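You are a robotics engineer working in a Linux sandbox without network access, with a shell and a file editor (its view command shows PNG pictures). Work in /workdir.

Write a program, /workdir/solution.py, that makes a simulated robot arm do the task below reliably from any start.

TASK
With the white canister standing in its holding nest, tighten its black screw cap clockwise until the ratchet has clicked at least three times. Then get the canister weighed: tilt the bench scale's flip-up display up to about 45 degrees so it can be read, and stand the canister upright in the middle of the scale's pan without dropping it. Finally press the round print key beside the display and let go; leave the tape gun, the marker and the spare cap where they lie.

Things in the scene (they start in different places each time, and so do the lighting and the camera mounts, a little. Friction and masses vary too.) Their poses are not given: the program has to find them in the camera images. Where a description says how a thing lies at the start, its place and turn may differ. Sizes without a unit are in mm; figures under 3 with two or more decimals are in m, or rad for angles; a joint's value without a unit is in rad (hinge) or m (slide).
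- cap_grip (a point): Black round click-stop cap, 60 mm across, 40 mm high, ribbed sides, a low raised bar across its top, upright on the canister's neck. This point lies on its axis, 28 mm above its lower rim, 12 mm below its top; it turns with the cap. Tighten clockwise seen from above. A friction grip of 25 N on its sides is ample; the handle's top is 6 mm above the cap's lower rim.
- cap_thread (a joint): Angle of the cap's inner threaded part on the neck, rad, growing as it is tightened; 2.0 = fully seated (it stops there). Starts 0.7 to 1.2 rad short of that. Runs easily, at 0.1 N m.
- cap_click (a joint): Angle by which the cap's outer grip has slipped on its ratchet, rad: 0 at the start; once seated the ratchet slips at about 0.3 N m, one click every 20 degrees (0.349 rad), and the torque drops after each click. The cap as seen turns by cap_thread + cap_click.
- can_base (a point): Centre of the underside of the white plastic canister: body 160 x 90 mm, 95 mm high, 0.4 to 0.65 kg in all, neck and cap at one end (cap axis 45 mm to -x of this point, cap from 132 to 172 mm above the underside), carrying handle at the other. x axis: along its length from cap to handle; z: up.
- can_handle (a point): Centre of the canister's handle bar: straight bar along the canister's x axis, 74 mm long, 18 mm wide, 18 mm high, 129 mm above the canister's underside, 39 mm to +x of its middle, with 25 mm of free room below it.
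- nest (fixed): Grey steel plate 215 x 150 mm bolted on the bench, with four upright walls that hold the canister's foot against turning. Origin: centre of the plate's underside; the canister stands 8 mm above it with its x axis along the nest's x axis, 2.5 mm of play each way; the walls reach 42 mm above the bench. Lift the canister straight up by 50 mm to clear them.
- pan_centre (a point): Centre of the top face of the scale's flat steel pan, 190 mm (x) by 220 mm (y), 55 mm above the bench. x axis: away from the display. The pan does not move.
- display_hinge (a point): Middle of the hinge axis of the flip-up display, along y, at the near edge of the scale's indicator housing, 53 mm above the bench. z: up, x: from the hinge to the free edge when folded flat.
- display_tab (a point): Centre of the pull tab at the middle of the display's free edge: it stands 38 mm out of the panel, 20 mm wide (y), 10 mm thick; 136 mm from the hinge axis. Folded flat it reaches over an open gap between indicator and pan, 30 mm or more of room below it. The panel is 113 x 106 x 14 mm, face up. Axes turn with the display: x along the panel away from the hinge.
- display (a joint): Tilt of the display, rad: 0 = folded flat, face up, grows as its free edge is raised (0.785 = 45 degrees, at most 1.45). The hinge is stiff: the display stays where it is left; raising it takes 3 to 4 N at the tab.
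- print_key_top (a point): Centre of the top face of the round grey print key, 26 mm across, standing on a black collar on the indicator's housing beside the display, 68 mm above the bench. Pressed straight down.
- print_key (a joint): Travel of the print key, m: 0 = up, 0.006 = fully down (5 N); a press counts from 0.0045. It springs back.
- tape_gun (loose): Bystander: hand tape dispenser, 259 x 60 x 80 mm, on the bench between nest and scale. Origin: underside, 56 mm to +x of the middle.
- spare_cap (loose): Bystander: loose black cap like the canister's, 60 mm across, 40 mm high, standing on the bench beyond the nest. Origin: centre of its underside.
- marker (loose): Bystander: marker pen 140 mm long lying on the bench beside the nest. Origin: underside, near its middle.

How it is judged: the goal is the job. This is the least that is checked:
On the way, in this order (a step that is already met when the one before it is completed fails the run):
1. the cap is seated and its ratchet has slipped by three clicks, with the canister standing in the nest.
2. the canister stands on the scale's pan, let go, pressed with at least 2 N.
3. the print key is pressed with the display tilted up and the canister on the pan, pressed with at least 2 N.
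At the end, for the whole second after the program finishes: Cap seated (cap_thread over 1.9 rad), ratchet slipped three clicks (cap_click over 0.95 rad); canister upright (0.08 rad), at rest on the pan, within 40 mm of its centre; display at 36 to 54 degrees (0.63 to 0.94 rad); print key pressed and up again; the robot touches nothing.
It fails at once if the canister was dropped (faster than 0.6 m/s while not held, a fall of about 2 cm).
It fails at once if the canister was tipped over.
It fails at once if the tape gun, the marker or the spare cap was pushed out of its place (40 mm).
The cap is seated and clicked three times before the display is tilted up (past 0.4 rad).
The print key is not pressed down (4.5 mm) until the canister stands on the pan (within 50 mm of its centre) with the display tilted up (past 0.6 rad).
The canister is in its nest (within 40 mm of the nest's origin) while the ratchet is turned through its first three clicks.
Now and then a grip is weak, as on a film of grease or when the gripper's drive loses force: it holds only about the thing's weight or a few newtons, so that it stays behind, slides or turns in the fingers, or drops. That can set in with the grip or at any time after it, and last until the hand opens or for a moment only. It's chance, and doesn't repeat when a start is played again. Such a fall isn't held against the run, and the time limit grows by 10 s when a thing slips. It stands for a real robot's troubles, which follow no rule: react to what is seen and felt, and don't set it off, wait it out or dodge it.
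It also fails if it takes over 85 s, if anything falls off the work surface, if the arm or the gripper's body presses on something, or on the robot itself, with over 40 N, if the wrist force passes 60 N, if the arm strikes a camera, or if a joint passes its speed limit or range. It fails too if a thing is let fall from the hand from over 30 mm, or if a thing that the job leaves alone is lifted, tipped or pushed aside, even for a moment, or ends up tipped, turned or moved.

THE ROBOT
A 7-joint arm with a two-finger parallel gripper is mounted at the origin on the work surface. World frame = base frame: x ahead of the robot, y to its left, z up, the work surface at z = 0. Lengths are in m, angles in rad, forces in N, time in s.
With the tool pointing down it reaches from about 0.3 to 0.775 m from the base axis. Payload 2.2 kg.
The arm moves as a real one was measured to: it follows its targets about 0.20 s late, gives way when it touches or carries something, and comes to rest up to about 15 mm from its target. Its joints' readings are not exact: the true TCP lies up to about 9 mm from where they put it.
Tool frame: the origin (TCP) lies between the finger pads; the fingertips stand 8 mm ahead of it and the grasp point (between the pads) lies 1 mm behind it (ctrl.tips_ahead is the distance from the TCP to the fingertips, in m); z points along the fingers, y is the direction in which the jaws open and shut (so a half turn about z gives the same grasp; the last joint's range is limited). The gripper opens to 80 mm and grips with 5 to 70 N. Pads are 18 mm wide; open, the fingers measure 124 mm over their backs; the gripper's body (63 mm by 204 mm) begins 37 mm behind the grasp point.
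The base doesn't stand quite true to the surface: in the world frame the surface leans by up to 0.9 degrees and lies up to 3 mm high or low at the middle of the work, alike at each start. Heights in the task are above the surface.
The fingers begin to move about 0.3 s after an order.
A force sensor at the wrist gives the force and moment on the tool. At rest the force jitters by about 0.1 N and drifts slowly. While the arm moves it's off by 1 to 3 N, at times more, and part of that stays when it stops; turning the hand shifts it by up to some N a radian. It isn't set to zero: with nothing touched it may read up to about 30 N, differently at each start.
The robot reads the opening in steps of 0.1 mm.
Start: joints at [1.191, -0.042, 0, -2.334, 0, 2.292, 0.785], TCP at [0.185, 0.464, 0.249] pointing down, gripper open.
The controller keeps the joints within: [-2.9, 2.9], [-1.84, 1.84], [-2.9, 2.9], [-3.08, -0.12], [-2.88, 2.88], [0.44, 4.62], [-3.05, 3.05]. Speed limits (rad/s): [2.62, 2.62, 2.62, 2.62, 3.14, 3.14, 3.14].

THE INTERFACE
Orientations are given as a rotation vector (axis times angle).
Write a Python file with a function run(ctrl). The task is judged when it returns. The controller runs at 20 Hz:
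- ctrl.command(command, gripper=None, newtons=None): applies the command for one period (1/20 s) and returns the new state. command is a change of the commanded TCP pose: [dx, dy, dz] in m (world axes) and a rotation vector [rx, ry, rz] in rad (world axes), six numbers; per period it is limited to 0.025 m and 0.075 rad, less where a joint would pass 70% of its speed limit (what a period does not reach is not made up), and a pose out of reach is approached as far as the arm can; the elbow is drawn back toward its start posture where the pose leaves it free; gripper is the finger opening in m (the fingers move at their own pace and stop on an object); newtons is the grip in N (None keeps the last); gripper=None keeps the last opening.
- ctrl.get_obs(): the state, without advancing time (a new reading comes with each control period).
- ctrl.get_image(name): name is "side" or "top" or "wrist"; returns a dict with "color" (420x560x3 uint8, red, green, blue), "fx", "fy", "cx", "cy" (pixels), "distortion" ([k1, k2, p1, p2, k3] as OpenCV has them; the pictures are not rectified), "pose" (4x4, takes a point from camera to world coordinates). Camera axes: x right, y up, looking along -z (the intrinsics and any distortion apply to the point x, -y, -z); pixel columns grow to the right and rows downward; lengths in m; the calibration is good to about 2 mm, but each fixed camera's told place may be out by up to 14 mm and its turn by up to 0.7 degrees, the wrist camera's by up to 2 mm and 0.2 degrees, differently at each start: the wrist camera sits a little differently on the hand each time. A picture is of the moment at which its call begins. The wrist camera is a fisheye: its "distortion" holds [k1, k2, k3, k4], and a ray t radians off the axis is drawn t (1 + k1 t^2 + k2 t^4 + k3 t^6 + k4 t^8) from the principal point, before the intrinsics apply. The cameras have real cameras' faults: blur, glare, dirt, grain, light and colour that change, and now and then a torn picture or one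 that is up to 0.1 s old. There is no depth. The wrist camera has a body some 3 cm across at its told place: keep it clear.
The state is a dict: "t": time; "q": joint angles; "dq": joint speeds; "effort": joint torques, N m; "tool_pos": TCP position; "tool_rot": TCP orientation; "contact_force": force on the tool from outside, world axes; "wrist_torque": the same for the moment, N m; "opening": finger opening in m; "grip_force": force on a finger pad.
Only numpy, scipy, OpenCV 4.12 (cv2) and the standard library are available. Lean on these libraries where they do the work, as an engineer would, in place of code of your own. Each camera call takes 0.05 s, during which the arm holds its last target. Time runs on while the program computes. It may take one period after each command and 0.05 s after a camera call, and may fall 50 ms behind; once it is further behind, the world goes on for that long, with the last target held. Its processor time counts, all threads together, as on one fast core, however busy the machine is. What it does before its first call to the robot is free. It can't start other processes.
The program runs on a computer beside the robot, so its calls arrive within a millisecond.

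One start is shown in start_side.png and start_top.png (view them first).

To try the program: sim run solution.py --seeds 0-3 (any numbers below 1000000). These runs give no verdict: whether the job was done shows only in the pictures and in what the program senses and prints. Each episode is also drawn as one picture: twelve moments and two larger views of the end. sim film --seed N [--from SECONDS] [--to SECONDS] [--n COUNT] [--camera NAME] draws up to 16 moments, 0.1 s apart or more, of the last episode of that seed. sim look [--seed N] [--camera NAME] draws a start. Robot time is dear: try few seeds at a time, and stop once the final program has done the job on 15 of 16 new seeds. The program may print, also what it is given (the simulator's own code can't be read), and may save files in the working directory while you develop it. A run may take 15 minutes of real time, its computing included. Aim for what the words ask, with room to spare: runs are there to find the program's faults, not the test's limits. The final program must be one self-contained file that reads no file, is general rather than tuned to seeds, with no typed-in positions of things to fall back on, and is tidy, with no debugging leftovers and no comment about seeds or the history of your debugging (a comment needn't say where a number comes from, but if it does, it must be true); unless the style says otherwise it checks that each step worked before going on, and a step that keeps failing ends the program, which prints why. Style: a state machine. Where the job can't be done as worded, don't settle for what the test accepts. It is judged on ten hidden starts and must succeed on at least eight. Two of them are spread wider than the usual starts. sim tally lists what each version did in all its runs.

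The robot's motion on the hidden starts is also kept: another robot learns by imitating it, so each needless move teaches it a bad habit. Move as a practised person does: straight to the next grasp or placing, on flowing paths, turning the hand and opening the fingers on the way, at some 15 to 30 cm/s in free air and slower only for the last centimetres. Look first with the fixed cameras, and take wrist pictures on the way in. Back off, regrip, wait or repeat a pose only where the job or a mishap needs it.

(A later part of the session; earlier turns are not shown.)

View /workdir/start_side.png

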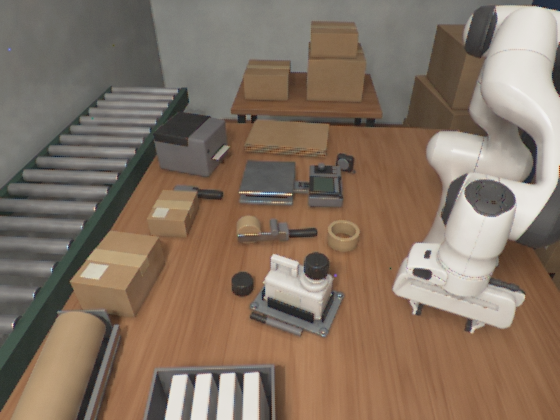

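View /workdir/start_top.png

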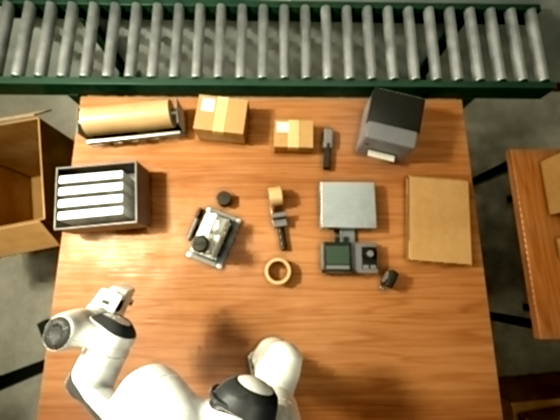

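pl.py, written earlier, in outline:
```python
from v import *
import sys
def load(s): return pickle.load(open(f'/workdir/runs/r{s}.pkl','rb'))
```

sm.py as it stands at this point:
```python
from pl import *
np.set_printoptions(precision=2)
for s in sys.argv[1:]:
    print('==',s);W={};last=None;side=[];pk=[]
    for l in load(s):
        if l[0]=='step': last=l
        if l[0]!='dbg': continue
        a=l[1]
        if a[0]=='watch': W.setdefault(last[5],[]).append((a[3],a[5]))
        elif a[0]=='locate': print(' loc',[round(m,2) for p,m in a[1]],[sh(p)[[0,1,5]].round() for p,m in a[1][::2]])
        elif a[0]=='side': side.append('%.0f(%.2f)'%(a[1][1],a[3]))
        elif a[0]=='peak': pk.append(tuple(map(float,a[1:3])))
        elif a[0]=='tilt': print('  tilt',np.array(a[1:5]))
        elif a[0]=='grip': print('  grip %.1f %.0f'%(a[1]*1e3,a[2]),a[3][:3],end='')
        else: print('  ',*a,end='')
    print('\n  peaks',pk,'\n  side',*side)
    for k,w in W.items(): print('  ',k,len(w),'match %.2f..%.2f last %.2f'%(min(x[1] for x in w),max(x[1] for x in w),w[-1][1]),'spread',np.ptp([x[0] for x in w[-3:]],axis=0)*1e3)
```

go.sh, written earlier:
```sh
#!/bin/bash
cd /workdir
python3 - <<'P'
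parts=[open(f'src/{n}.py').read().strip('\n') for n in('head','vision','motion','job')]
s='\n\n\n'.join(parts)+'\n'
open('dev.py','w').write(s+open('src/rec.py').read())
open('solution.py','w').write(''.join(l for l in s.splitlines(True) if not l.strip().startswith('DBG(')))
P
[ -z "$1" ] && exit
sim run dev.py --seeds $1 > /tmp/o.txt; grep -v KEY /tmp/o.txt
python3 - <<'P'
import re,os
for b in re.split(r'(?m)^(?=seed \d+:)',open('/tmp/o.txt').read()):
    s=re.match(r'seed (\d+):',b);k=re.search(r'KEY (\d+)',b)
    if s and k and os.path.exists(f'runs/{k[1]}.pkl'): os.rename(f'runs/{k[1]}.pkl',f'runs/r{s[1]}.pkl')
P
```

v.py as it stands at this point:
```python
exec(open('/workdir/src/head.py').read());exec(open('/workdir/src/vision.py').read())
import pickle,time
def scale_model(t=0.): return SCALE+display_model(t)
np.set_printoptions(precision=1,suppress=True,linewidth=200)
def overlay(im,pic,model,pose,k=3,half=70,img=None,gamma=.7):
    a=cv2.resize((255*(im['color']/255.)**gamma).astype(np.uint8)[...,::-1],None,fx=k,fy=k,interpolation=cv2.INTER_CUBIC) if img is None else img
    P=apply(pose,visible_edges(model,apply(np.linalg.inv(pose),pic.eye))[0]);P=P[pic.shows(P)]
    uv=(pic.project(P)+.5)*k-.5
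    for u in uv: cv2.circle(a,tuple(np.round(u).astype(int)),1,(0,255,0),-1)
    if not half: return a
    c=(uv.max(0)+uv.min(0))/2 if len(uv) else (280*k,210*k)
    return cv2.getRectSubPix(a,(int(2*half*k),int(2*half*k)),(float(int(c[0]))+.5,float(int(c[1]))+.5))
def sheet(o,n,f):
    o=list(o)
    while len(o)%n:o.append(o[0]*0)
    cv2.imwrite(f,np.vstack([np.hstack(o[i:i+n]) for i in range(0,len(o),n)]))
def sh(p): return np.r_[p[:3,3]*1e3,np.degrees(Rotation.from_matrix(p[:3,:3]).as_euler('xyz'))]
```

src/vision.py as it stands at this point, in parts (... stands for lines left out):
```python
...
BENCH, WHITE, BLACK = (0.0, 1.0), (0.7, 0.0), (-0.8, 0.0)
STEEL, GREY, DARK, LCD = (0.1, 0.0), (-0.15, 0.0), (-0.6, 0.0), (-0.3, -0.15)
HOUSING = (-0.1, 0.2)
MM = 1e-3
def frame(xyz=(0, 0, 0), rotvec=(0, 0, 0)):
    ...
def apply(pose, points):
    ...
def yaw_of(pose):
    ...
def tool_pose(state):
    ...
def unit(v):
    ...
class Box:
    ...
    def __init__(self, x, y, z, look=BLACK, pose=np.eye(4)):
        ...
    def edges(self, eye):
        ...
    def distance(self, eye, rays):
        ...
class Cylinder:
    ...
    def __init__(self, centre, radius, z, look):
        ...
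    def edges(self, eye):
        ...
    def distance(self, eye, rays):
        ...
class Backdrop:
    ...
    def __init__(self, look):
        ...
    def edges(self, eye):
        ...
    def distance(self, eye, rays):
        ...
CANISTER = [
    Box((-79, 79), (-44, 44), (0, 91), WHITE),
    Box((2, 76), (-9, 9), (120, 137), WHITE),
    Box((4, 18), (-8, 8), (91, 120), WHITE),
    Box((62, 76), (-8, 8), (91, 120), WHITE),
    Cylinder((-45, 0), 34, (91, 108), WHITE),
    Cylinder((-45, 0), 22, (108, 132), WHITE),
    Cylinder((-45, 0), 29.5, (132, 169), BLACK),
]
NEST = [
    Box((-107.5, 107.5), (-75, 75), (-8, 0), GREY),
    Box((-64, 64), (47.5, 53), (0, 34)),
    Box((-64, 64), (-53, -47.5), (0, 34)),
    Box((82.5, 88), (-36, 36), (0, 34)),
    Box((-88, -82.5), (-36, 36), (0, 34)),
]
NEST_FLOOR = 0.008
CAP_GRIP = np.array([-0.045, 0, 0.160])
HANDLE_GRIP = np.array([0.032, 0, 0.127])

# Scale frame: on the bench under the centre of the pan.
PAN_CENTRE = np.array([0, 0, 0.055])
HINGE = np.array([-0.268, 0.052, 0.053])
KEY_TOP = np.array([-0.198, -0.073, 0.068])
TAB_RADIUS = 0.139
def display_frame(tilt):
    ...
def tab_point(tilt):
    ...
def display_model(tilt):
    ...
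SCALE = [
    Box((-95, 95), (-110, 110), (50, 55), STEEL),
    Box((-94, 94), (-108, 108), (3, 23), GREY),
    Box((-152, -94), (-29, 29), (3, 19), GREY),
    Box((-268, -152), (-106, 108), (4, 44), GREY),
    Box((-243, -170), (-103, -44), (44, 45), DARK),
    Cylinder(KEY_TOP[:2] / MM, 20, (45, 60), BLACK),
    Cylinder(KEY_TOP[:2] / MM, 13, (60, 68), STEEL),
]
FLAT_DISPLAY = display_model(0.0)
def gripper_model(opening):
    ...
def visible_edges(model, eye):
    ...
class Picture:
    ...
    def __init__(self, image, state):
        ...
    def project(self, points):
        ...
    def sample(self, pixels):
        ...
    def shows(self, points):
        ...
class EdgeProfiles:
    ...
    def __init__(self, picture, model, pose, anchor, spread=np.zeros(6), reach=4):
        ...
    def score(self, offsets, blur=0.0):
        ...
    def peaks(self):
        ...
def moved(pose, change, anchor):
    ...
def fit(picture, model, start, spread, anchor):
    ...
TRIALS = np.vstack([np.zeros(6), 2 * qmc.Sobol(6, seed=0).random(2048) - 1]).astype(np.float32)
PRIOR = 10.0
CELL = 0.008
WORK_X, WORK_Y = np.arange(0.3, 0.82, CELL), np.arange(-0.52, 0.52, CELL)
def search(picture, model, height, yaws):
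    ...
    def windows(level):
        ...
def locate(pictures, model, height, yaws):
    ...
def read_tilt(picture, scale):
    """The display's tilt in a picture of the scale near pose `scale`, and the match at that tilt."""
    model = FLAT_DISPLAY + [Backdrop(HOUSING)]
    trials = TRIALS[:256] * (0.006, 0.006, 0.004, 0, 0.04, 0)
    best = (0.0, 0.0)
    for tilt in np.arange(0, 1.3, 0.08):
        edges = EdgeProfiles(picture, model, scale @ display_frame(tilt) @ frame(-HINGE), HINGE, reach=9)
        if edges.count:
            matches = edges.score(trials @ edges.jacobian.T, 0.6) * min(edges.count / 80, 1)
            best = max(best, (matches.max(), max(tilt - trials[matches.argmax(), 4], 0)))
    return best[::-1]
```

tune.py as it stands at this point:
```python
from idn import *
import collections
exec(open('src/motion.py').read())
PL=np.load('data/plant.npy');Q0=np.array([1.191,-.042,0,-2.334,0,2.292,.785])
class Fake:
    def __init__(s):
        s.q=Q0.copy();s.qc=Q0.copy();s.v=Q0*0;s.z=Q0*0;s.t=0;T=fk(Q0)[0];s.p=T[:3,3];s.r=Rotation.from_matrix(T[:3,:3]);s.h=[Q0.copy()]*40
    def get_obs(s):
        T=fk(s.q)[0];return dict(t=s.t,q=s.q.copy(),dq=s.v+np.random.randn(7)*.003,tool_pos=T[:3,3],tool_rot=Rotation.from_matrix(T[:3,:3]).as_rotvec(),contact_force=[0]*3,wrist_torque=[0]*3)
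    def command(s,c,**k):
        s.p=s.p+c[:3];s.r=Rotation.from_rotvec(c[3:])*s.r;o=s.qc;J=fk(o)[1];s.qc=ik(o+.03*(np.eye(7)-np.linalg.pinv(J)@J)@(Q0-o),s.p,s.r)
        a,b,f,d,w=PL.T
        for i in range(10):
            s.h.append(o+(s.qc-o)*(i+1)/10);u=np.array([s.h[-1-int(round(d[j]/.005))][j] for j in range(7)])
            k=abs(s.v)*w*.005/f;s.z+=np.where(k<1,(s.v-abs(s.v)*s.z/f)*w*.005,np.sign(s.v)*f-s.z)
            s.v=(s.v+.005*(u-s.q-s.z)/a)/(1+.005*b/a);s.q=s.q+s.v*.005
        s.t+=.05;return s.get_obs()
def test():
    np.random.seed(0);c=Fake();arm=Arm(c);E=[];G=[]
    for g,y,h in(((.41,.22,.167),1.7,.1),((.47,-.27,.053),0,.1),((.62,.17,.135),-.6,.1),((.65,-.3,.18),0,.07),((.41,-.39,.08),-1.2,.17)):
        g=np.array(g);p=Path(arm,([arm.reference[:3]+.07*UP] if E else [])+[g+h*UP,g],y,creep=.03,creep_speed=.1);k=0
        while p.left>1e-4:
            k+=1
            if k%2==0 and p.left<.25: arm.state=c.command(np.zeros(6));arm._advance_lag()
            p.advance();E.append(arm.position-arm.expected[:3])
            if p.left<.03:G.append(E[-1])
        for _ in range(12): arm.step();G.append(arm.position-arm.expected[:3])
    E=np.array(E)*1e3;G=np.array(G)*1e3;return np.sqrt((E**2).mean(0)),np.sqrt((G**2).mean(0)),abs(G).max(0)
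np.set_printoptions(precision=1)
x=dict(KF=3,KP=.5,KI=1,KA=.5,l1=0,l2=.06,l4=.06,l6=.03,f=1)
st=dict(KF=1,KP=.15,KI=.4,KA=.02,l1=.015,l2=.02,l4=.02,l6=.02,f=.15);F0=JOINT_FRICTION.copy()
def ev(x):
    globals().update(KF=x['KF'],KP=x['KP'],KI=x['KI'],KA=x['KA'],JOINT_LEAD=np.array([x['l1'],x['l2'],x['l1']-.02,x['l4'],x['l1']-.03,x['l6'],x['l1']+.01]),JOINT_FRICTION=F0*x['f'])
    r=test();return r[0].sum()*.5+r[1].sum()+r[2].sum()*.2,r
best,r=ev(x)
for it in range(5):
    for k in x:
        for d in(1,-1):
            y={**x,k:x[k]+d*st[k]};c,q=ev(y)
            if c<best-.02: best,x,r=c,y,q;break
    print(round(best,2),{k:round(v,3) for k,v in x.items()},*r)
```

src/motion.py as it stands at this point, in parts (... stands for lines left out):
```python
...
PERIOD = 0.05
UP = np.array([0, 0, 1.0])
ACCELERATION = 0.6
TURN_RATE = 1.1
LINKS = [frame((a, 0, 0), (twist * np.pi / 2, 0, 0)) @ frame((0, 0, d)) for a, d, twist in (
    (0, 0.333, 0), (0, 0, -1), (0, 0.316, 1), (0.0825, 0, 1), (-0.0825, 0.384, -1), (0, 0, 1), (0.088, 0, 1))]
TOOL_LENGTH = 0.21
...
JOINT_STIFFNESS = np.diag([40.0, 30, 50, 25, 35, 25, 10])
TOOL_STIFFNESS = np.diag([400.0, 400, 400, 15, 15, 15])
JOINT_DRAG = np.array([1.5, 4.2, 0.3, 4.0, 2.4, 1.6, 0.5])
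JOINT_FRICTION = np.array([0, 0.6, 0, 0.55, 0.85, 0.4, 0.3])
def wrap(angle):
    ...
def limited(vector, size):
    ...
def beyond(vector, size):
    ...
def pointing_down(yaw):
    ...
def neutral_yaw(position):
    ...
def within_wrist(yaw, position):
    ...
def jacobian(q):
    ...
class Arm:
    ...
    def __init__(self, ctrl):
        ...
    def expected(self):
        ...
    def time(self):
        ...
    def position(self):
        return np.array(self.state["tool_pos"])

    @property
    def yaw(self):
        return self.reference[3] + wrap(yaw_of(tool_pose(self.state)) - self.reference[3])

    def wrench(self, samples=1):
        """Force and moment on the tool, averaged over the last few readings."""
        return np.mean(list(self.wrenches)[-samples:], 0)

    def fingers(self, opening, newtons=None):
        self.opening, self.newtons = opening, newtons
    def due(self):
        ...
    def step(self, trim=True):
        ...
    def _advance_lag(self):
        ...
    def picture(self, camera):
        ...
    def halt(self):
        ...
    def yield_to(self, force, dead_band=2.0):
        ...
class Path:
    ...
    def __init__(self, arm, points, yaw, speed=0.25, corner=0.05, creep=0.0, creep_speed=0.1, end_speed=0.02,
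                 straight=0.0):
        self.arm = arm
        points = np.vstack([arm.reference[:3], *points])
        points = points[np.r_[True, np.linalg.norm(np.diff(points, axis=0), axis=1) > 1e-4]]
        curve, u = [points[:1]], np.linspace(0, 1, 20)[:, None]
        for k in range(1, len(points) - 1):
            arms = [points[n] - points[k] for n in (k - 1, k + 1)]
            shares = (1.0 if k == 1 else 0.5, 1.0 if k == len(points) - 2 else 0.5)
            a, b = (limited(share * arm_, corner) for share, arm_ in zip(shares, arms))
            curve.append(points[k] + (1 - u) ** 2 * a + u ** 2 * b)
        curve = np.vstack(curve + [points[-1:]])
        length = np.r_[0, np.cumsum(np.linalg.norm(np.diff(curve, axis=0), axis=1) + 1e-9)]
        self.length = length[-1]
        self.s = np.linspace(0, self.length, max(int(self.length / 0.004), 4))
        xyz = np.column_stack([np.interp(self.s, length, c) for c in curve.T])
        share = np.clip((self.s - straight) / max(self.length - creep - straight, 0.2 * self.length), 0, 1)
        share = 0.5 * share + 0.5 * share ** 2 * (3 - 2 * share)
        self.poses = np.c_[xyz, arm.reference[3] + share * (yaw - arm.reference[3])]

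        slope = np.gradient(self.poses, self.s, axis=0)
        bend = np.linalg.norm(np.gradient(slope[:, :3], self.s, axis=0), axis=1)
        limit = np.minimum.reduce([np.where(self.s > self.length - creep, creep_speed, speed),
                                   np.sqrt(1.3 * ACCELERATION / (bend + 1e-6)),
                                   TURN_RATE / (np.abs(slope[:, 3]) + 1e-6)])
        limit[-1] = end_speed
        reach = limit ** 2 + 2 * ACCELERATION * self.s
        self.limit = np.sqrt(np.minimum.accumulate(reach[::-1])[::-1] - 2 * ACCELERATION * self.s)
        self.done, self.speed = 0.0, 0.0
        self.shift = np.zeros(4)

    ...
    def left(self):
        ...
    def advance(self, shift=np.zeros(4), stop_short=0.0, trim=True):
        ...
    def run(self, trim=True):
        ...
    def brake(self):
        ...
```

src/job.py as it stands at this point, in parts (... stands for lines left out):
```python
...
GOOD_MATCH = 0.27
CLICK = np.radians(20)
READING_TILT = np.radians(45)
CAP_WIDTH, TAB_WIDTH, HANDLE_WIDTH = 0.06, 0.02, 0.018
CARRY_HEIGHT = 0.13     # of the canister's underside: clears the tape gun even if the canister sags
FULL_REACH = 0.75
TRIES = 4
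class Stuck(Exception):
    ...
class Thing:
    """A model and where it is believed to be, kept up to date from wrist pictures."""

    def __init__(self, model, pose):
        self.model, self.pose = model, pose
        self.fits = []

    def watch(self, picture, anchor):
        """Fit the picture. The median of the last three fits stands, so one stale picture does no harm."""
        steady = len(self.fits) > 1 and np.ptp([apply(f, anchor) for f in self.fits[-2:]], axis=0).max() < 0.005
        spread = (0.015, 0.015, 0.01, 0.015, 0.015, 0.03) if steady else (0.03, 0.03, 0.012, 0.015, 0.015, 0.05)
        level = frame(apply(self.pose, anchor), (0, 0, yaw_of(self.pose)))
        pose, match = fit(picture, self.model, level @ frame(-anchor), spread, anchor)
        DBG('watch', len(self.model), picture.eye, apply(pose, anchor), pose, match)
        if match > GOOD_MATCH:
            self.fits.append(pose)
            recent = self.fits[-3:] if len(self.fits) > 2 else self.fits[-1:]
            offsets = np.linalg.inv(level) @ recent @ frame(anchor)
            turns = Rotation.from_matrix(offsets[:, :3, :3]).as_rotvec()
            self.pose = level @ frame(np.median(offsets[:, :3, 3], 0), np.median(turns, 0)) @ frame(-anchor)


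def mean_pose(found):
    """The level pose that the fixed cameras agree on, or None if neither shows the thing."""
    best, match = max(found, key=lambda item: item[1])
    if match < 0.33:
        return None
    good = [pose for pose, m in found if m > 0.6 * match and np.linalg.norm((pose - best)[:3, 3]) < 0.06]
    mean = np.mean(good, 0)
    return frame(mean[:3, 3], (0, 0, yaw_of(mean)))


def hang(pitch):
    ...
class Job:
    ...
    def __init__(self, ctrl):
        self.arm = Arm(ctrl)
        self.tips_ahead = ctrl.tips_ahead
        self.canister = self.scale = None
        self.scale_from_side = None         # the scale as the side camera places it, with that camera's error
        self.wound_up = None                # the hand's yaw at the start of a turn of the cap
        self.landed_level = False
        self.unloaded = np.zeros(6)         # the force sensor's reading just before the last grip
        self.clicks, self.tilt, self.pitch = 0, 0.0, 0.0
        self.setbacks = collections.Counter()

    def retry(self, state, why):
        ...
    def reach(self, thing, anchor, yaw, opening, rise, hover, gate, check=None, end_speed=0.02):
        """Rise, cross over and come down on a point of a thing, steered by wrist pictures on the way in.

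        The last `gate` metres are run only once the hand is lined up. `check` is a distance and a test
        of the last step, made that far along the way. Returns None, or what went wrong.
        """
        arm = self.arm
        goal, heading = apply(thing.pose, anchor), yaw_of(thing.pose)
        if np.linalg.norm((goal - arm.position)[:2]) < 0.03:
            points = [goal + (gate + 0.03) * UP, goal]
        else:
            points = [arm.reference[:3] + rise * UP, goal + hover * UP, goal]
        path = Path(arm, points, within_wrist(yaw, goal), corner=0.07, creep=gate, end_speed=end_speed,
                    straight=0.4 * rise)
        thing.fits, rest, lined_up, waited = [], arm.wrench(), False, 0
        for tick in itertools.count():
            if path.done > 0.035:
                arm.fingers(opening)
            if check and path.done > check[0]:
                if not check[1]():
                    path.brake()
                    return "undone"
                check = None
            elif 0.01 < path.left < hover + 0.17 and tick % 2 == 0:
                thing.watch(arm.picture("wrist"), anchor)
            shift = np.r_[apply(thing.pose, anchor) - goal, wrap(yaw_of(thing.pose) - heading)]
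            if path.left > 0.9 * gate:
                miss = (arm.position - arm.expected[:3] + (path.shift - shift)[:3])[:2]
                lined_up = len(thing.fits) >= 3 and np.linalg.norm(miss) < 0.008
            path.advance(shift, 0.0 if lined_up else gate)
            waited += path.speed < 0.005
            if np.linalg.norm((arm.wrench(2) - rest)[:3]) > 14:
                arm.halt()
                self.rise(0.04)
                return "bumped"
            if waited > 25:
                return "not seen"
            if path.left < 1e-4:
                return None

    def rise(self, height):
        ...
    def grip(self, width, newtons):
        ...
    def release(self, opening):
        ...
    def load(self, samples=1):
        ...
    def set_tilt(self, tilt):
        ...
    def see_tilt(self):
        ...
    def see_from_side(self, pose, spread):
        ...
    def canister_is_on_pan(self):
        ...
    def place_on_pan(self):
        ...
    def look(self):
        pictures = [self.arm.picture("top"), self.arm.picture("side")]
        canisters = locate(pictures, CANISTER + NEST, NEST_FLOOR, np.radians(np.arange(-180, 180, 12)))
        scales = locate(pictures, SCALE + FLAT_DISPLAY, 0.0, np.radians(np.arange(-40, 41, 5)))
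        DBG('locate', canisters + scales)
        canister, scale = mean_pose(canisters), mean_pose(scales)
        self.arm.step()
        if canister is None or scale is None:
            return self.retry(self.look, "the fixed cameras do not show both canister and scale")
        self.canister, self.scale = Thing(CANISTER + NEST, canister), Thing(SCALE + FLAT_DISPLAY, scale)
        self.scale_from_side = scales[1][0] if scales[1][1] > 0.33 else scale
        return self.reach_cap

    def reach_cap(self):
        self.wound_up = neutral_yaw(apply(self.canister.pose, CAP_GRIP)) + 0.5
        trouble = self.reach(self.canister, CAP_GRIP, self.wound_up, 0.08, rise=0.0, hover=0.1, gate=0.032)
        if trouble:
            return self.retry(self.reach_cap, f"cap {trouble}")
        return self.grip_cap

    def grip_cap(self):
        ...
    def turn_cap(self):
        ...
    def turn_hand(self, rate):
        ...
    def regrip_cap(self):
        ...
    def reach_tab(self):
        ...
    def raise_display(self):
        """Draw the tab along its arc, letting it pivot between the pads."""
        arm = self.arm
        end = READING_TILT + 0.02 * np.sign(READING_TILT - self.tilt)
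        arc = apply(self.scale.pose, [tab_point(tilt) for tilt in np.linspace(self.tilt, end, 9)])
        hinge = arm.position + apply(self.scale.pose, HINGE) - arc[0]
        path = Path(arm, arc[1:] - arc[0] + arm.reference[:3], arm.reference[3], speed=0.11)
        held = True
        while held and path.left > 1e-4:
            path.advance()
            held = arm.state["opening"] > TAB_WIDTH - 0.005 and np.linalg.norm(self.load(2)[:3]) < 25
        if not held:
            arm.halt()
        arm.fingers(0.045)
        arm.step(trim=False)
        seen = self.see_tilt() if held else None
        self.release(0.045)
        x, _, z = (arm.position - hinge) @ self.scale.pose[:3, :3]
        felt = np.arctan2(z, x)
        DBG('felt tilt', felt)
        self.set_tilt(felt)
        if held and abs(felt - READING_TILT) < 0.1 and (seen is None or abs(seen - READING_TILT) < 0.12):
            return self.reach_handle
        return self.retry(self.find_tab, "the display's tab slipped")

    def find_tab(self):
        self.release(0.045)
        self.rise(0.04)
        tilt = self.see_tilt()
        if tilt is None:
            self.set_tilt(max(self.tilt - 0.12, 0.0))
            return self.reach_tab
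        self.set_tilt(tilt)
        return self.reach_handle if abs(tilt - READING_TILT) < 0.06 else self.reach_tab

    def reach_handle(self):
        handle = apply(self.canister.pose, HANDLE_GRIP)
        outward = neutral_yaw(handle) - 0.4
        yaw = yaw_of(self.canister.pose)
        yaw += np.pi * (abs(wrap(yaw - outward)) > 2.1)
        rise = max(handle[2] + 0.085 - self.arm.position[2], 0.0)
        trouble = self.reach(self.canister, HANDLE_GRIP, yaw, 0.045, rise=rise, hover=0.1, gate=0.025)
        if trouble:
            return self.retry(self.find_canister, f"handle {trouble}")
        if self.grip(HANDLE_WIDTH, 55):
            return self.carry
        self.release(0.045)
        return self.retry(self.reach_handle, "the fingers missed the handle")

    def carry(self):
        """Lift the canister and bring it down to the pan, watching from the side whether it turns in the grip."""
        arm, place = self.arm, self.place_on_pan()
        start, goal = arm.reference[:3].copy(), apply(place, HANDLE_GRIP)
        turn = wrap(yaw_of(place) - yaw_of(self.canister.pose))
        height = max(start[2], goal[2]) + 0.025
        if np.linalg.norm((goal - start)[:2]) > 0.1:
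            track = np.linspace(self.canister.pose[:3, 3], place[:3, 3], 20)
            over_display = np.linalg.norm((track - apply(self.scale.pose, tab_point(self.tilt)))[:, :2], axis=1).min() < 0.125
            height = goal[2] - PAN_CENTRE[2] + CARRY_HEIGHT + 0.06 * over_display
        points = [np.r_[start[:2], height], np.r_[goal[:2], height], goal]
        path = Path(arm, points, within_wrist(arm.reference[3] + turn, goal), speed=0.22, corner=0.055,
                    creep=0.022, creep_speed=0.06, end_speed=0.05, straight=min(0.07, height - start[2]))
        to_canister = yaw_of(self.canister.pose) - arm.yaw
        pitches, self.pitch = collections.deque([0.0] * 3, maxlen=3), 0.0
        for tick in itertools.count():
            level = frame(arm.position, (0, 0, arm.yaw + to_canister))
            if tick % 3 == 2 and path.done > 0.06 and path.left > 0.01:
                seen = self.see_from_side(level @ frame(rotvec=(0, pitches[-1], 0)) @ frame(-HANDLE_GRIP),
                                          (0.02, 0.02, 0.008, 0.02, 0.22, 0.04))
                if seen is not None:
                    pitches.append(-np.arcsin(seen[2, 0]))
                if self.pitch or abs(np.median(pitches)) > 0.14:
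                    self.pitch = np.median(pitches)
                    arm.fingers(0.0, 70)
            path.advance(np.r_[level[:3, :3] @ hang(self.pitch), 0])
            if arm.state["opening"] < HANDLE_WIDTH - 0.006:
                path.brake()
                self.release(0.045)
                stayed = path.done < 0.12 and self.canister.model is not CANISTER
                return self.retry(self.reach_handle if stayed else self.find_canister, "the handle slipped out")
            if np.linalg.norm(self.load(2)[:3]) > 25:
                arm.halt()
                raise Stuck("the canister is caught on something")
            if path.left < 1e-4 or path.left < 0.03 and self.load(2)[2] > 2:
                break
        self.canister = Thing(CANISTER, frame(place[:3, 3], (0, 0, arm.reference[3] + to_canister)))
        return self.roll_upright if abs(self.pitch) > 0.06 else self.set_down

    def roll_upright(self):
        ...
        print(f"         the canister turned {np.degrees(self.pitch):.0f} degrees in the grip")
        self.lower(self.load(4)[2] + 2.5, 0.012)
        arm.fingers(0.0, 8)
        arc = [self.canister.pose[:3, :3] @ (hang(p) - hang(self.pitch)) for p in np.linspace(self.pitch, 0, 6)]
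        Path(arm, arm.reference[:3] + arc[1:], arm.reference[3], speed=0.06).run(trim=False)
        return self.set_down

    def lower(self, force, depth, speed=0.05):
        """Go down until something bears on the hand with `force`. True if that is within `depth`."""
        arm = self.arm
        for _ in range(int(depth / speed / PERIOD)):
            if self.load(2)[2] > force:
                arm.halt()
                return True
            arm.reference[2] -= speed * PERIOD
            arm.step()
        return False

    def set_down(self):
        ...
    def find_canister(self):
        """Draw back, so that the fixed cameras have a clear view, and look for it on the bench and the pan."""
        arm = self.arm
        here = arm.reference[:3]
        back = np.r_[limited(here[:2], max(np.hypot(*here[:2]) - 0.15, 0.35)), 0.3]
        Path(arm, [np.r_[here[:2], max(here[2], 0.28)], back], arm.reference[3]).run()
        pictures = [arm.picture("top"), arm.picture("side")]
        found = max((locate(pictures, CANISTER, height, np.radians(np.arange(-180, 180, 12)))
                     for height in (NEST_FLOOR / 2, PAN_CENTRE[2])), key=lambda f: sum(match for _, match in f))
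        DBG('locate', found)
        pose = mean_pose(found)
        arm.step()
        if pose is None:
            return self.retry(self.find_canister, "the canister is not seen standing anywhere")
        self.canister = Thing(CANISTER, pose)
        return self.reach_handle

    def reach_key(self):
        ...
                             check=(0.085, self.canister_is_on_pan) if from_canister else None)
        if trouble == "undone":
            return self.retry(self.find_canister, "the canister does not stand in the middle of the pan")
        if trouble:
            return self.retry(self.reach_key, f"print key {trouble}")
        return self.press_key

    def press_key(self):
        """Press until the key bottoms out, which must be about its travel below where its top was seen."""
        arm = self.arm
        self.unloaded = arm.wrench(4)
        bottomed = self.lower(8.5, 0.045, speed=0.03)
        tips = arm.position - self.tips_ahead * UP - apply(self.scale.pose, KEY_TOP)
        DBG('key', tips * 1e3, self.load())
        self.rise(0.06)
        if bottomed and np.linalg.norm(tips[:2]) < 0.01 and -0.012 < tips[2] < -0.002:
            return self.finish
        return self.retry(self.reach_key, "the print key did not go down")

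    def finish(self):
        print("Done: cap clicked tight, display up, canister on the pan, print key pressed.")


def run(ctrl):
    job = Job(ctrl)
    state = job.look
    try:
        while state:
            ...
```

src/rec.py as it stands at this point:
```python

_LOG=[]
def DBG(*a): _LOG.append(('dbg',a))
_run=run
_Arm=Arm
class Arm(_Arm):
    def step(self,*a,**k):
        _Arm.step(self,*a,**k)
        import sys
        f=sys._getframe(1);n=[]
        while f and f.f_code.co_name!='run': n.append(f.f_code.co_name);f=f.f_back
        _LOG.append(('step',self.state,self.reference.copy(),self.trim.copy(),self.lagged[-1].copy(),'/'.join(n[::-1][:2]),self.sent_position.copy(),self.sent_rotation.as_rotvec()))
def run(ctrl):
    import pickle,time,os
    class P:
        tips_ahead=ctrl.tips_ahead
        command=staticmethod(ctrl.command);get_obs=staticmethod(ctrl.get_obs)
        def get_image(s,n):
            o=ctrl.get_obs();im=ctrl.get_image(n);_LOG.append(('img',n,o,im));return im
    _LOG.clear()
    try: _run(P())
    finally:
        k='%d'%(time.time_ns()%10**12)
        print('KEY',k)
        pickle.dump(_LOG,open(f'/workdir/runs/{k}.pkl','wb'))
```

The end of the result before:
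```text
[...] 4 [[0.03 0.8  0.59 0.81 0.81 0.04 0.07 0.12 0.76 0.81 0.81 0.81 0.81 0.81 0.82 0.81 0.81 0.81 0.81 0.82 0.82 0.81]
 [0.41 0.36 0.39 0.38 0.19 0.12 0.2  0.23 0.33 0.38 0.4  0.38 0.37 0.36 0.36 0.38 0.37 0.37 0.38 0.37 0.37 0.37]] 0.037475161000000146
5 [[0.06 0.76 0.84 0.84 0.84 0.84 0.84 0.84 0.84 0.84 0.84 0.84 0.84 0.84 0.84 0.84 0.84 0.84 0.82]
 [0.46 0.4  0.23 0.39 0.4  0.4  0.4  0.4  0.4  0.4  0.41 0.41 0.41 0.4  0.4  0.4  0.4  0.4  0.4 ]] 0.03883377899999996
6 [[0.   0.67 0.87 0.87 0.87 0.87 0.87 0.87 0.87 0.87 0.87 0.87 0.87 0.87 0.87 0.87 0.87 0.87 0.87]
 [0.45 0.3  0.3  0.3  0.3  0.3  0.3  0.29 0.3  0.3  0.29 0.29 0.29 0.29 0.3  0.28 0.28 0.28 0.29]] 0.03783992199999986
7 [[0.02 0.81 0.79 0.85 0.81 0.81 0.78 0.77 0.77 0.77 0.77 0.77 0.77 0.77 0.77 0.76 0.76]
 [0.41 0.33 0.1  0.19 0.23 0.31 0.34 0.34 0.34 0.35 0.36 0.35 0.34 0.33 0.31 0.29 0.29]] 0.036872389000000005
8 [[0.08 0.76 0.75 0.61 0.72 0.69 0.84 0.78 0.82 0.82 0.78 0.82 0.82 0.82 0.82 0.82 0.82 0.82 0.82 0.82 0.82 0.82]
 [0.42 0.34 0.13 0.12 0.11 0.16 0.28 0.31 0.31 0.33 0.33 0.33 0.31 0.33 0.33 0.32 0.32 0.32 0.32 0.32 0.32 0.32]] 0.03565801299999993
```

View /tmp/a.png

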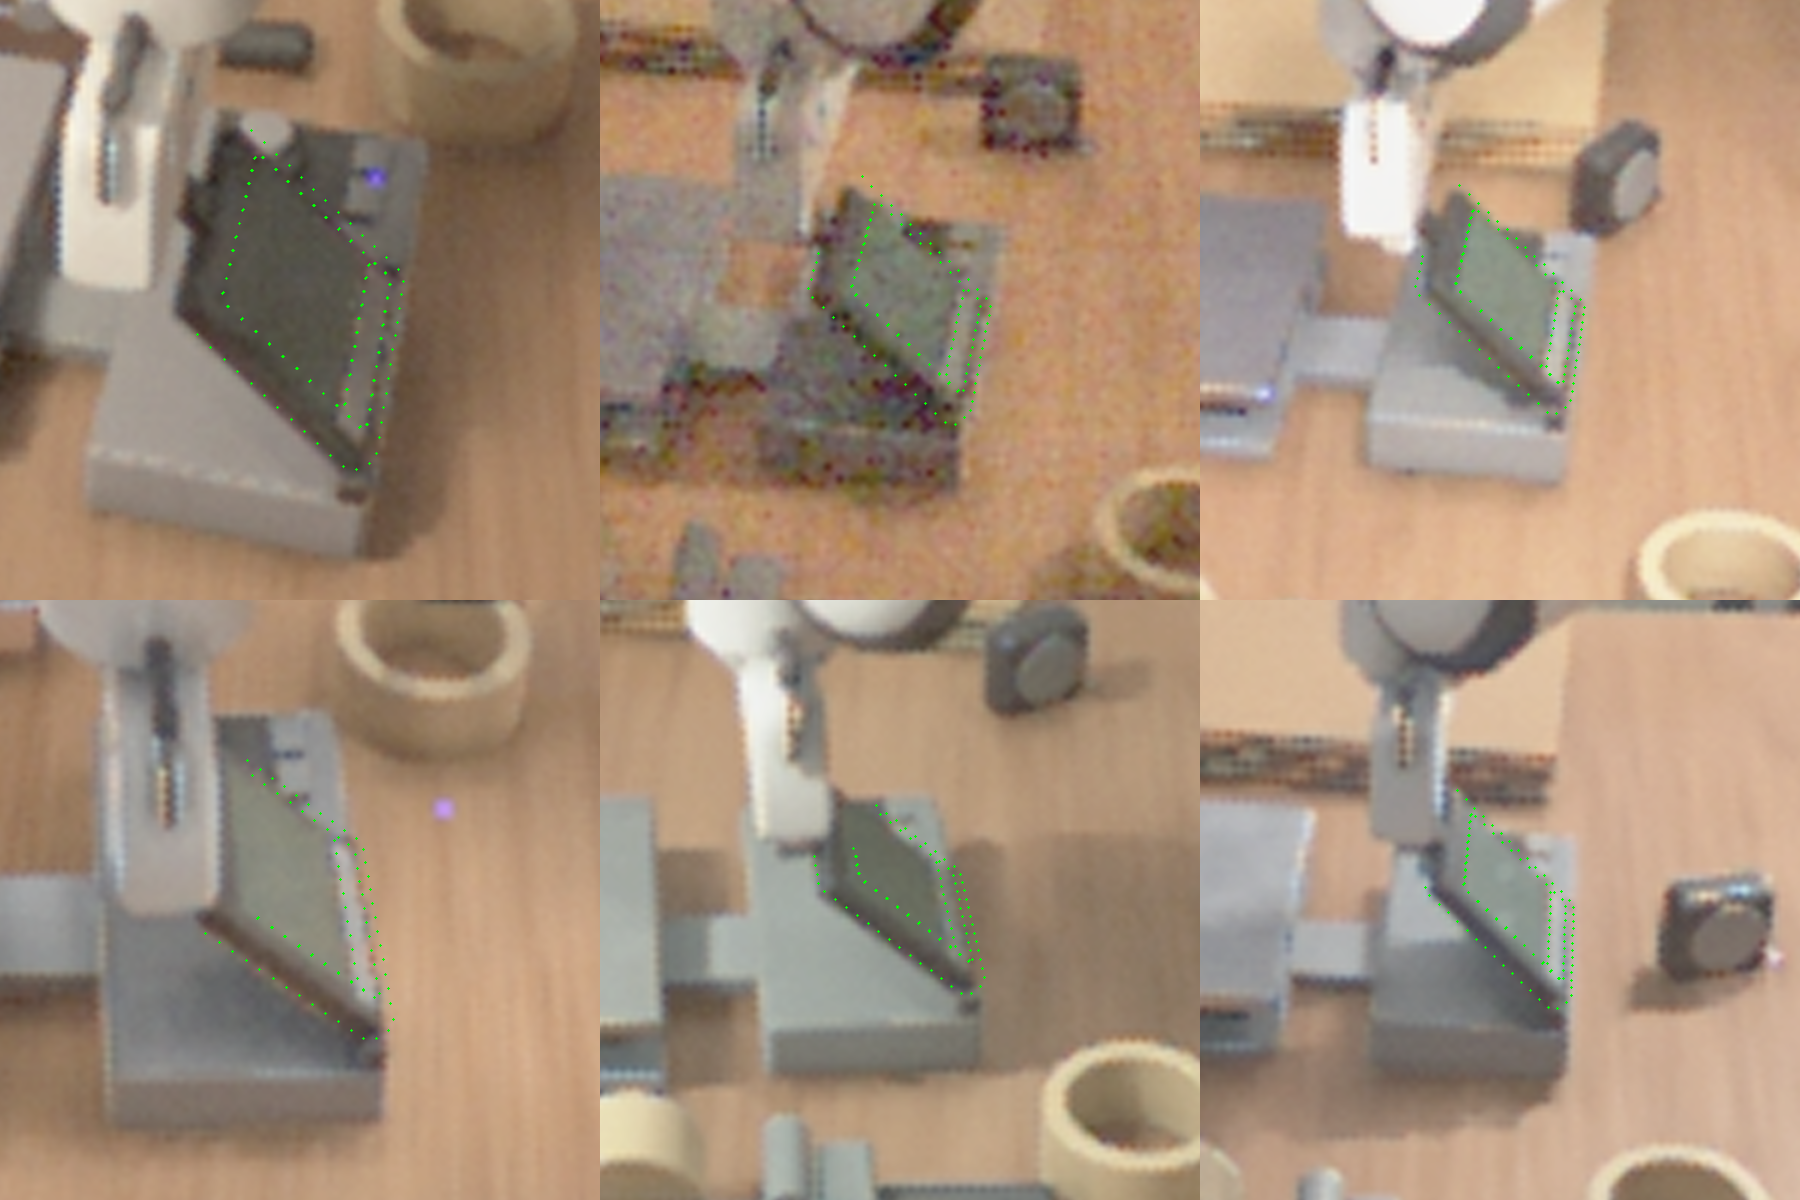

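```bash
cd /workdir; cat > t8.py <<'E'
from pl import *
import v
np.set_printoptions(precision=2)
C=[];F=[];W=[]
for s in range(1,9):
    L=load(s);sc=[l for l in L if l[0]=='dbg' and l[1][0]=='locate'][0][1][1][3][0]
    I=[l for l in L if l[0]=='img' and l[1]=='side'];F.append((Picture(I[0][3],I[0][2]),sc));C.append((Picture(I[-2][3],I[-2][2]),sc));W.append((Picture(I[1][3],I[1][2]),sc))
def rt(picture,scale,sp,blur):
    model = FLAT_DISPLAY + [Backdrop(HOUSING)]
    trials = TRIALS[:256] * (*sp, 0, 0.04, 0)
    best = (0.0, 0.0)
    for tilt in np.arange(0, 1.3, 0.08):
        edges = EdgeProfiles(picture, model, scale @ display_frame(tilt) @ frame(-HINGE), HINGE, reach=9)
        if edges.count:
            matches = edges.score(trials @ edges.jacobian.T, blur) * min(edges.count / 80, 1)
            best = max(best, (matches.max(), tilt - trials[matches.argmax(), 4]))
    return best[::-1]
for sp in((.006,.006,.004),(.004,.006,.002),(.003,.003,.001),(.002,.002,.001)):
    print(sp)
    for D in(F,C,W):
        r=np.array([rt(*c,sp,.6) for c in D]);print('  ',r[:,0],r[:,1])
E
python3 t8.py
```

```text
(0.006, 0.006, 0.004)
   [0.06 0.03 0.08 0.03 0.06 0.   0.02 0.08] [0.42 0.43 0.48 0.41 0.46 0.45 0.41 0.42]
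   [0.81 0.83 0.82 0.82 0.84 0.87 0.76 0.82] [0.28 0.45 0.35 0.37 0.4  0.28 0.29 0.32]
   [0.81 0.83 0.76 0.8  0.76 0.67 0.81 0.76] [0.3  0.43 0.3  0.36 0.4  0.3  0.33 0.34]
(0.004, 0.006, 0.002)
   [ 0.06  0.03  0.1   0.03  0.07 -0.03  0.02  0.02] [0.41 0.43 0.48 0.42 0.46 0.45 0.41 0.41]
   [0.8  0.84 0.83 0.83 0.82 0.88 0.78 0.81] [0.28 0.46 0.35 0.37 0.4  0.29 0.28 0.32]
   [0.8  0.84 0.79 0.75 0.76 0.67 0.78 0.75] [0.3  0.45 0.3  0.36 0.41 0.3  0.34 0.34]
(0.003, 0.003, 0.001)
   [-0.04  0.02  0.07  0.03  0.05  0.01  0.01 -0.03] [0.42 0.43 0.48 0.42 0.46 0.44 0.41 0.4 ]
   [0.79 0.81 0.81 0.79 0.83 0.85 0.77 0.8 ] [0.27 0.45 0.35 0.37 0.39 0.28 0.29 0.31]
   [0.79 0.81 0.76 0.7  0.76 0.67 0.77 0.75] [0.29 0.43 0.3  0.34 0.4  0.3  0.34 0.33]
(0.002, 0.002, 0.001)
   [-0.03  0.03  0.08  0.03  0.05  0.    0.   -0.03] [0.42 0.43 0.48 0.42 0.46 0.44 0.4  0.4 ]
   [0.79 0.85 0.83 0.79 0.83 0.85 0.76 0.77] [0.27 0.45 0.35 0.37 0.39 0.28 0.28 0.32]
   [0.79 0.85 0.7  0.68 0.77 0.68 0.77 0.75] [0.29 0.44 0.3  0.34 0.4  0.3  0.33 0.33]
```

```bash
cd /workdir; python3 - <<'E'
def edit(f,*pairs):
    s=open(f).read()
    for a,b in pairs:
        if isinstance(a,tuple):
            i=s.index(a[0]);j=s.index(a[1],i);s=s[:i]+b+s[j:]
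        else:
            assert a in s,a
            s=s.replace(a,b)
    open(f,'w').write(s)
open('ed.py','w').write('''def edit(f,*pairs):
    s=open(f).read()
    for a,b in pairs:
        if isinstance(a,tuple):
            i=s.index(a[0]);j=s.index(a[1],i);s=s[:i]+b+s[j:]
        else:
            assert a in s,a
            s=s.replace(a,b)
    open(f,'w').write(s)
''')
edit('src/vision.py',("(0.006, 0.006, 0.004, 0, 0.04, 0)","(0.003, 0.003, 0.001, 0, 0.04, 0)"),("[0.032, 0, 0.127]","[0.028, 0, 0.127]"))
edit('src/motion.py',("    def wrench(self",'''    def velocity_at(self, point):
        """How fast the hand would carry a point along."""
        twist = jacobian(self.state["q"]) @ self.state["dq"]
        return twist[:3] + np.cross(twist[3:], point - self.position)

    def wrench(self'''),
("straight=0.0):","straight=0.0, straight_speed=0.25):"),
("                                   np.sqrt(1.3","                                   np.where(self.s < straight, straight_speed, speed),\n                                   np.sqrt(1.3"))
edit('src/job.py',
(("    def watch(","def mean_pose"),'''    def watch(self, picture, anchor, velocity):
        """Fit a picture, then take a weighted median of the fits so far.

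        A picture may be stale, so it counts for little along the direction in which the hand moved.
        """
        level = frame(apply(self.pose, anchor), (0, 0, yaw_of(self.pose)))
        spread = (0.03, 0.03, 0.012, 0.015, 0.015, 0.05) if len(self.fits) < 4 else (0.02, 0.02, 0.015, 0.015, 0.015, 0.03)
        pose, match = fit(picture, self.model, level @ frame(-anchor), spread, anchor)
        DBG('watch', len(self.model), picture.eye, apply(pose, anchor), pose, match)
        if match < GOOD_MATCH:
            return
        self.fits.append((pose, match ** 2 / (0.003 + 0.025 * np.r_[np.abs(velocity), 0, 0, 0]) ** 2))
        poses, weights = map(np.array, zip(*self.fits))
        turns = Rotation.from_matrix(poses[:, :3, :3] @ level[:3, :3].T).as_rotvec()
        weights *= 0.72 ** np.arange(len(poses))[::-1, None]
        values = np.c_[[apply(p, anchor) for p in poses], turns]
        middle = np.quantile(values, [0.35, 0.5, 0.65], axis=0, weights=weights, method="inverted_cdf").mean(0)
        self.pose = frame(middle[:3], middle[3:]) @ frame(rotvec=(0, 0, yaw_of(level))) @ frame(-anchor)


'''),
('''                thing.watch(arm.picture("wrist"), anchor)
''','''                velocity = arm.velocity_at(goal)
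                thing.watch(arm.picture("wrist"), anchor, velocity)
'''),
("            if path.done > 0.035:\n","            if path.done > 0.035 or path.left < gate + 0.005:\n"),
("lined_up = len(thing.fits) >= 3 and np.linalg.norm(miss) < 0.008","lined_up = (len(thing.fits) >= 3 and np.linalg.norm(miss) < 0.008\n                            and abs(arm.state[\"opening\"] - opening) < 0.01)"),
("rise=0.0, hover=0.1, gate=0.032","rise=0.0, hover=0.088, gate=0.032"),
('''        arm.fingers(0.045)
        arm.step(trim=False)
        seen = self.see_tilt() if held else None
        self.release(0.045)
''','''        self.release(0.045)
        seen = self.see_tilt() if held else None
'''),
("abs(seen - READING_TILT) < 0.12","abs(seen - READING_TILT) < 0.11"),("abs(tilt - READING_TILT) < 0.06","abs(tilt - READING_TILT) < 0.08"),
("self.grip(HANDLE_WIDTH, 55)","self.grip(HANDLE_WIDTH, 70)"),
("                    arm.fingers(0.0, 70)\n",""),
("straight=min(0.07, height - start[2]))","straight=min(0.05, height - start[2]), straight_speed=0.12)"),
(("                path.brake()\n                self.release(0.045)","            if np.linalg.norm(self.load(2)[:3]) > 25"),'''                stayed_behind = np.linalg.norm(arm.position - start) < 0.06
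                arm.fingers(0.045)
                path.brake()
                return self.retry(self.reach_handle if stayed_behind else self.find_canister, "the handle slipped out")
'''),
("np.hypot(*here[:2]) - 0.15","np.hypot(*here[:2]) - 0.28"),
("        self.canister = Thing(CANISTER, pose)\n","        in_nest = np.linalg.norm((pose[:3, 3] - self.nest)[:2]) < 0.03\n        self.canister = Thing(CANISTER + NEST * bool(in_nest), pose)\n"),
("        self.scale_from_side = scales[1][0]","        self.nest = canister[:3, 3].copy()\n        self.scale_from_side = scales[1][0]"),
("self.canister = self.scale = None","self.canister = self.scale = self.nest = None"),
(("    def press_key","    def finish"),'''    def press_key(self):
        """Press until the key bottoms out: a soft travel of some millimetres, then a hard stop."""
        arm = self.arm
        self.unloaded = arm.wrench(4)
        touched = self.lower(2.0, 0.035, speed=0.03, halt=False)
        top = arm.position[2]
        bottomed = touched and self.lower(8.5, 0.03, speed=0.03)
        travel = top - arm.position[2]
        tips = arm.position - self.tips_ahead * UP - apply(self.scale.pose, KEY_TOP)
        DBG('key', tips * 1e3, travel * 1e3, self.load()[:3])
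        self.rise(0.06)
        if bottomed and np.linalg.norm(tips[:2]) < 0.01 and (travel > 0.002 or -0.009 < tips[2] < -0.004):
            return self.finish
        return self.retry(self.reach_key, "the print key did not go down")

'''),
("def lower(self, force, depth, speed=0.05):","def lower(self, force, depth, speed=0.05, halt=True):"),
('''                arm.halt()
                return True
''','''                if halt:
                    arm.halt()
                return True
'''))
edit('src/rec.py',("        command=staticmethod(ctrl.command);get_obs=staticmethod(ctrl.get_obs)\n",'''        get_obs=staticmethod(ctrl.get_obs)
        faults=eval(open('/workdir/fault.txt').read() or '[]');t0={};over=set();g=None;n=None
        def command(s,c,gripper=None,newtons=None):
            import sys
            f=sys._getframe(1);N=[]
            while f: N.append(f.f_code.co_name);f=f.f_back
            t=ctrl.get_obs()['t']
            for i,(st,d,dur,g,n) in enumerate(s.faults):
                if st in N: s.t0.setdefault(i,t)
                if i in s.t0 and gripper: s.over.add(i)
                if i in s.t0 and i not in s.over and d<=t-s.t0[i]<d+dur: gripper=g;newtons=n
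            return ctrl.command(c,gripper=gripper,newtons=newtons)
'''))
E
cat > q.sh <<'E'
#!/bin/bash
cd /workdir; ./go.sh $1 | grep -vE '^ +[0-9.]+ s  (look|reach_cap|grip_cap|raise_display|set_down|press_key)|printed|drawn'
E
chmod +x q.sh
echo "[('turn_cap',0.9,9,0.0615,5),('raise_display',0.4,9,0.0,5),('carry',0.9,9,0.0,5)]" > fault.txt; ./q.sh 9; python3 sm.py 9; python3 pl.py 9 >/dev/null; ls -t pics | head -1
```

View /tmp/a.png

```text
seed 9: ran (32.23 s, 0.73 s of it while the program computed)
  peaks (forces smoothed over 0.04 s; joint_speed as a share of its limit): {'wrist_N': 13.47, 'joint_speed': 0.43}
      5.5 s  turn_cap
             the ratchet's clicks were not felt
      7.5 s  regrip_cap
     10.1 s  turn_cap
     11.9 s  reach_tab
     17.4 s  reach_handle
     21.1 s  carry
     24.5 s  roll_upright
             the canister turned -29 degrees in the grip
     27.1 s  reach_key
     30.9 s  finish
    Done: cap clicked tight, display up, canister on the pan, print key pressed.
1 run
== 9
 loc [0.58, 0.51, 0.44, 0.48] [array([ 634., -177.,   32.]), array([659., 269.,  10.])]
  grip 59.0 30 [-0.76  0.3  -0.11]  grip 59.0 30 [ 0.65  0.17 -1.6 ]  grip 19.8 20 [ 1.13 -0.4   1.83]  tilt [0.69 0.33 1.   0.  ]
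   felt tilt 0.7828785389246101  grip 17.6 70 [-1.04  1.17  2.24]   landed [-2.51 -3.43  8.83]   onpan [-13.26   1.41  55.77]   key [ 1.28 -0.32 -5.86] 5.206492230426352 [-4.72 -1.46 13.05]
  peaks [(0.01, 0.29), (0.38, 0.47), (0.72, 0.34), (1.07, 0.33)] 
  side 0(0.45) 0(0.45) -12(0.43) -23(0.15) -4(0.18) -31(0.38) -30(0.44) -32(0.42) -36(0.44) -28(0.45) -28(0.43) -29(0.37) -33(0.37) 2(0.35)
   reach_cap/reach 8 match 0.48..0.57 last 0.50 spread [1.02 2.5  0.34]
   reach_tab/reach 8 match 0.36..0.45 last 0.45 spread [0.4  2.13 0.63]
   reach_handle/reach 9 match 0.44..0.54 last 0.48 spread [0.57 1.02 4.  ]
   reach_key/reach 10 match 0.30..0.47 last 0.30 spread [0.71 5.6  6.44]
film_37_9.png
```

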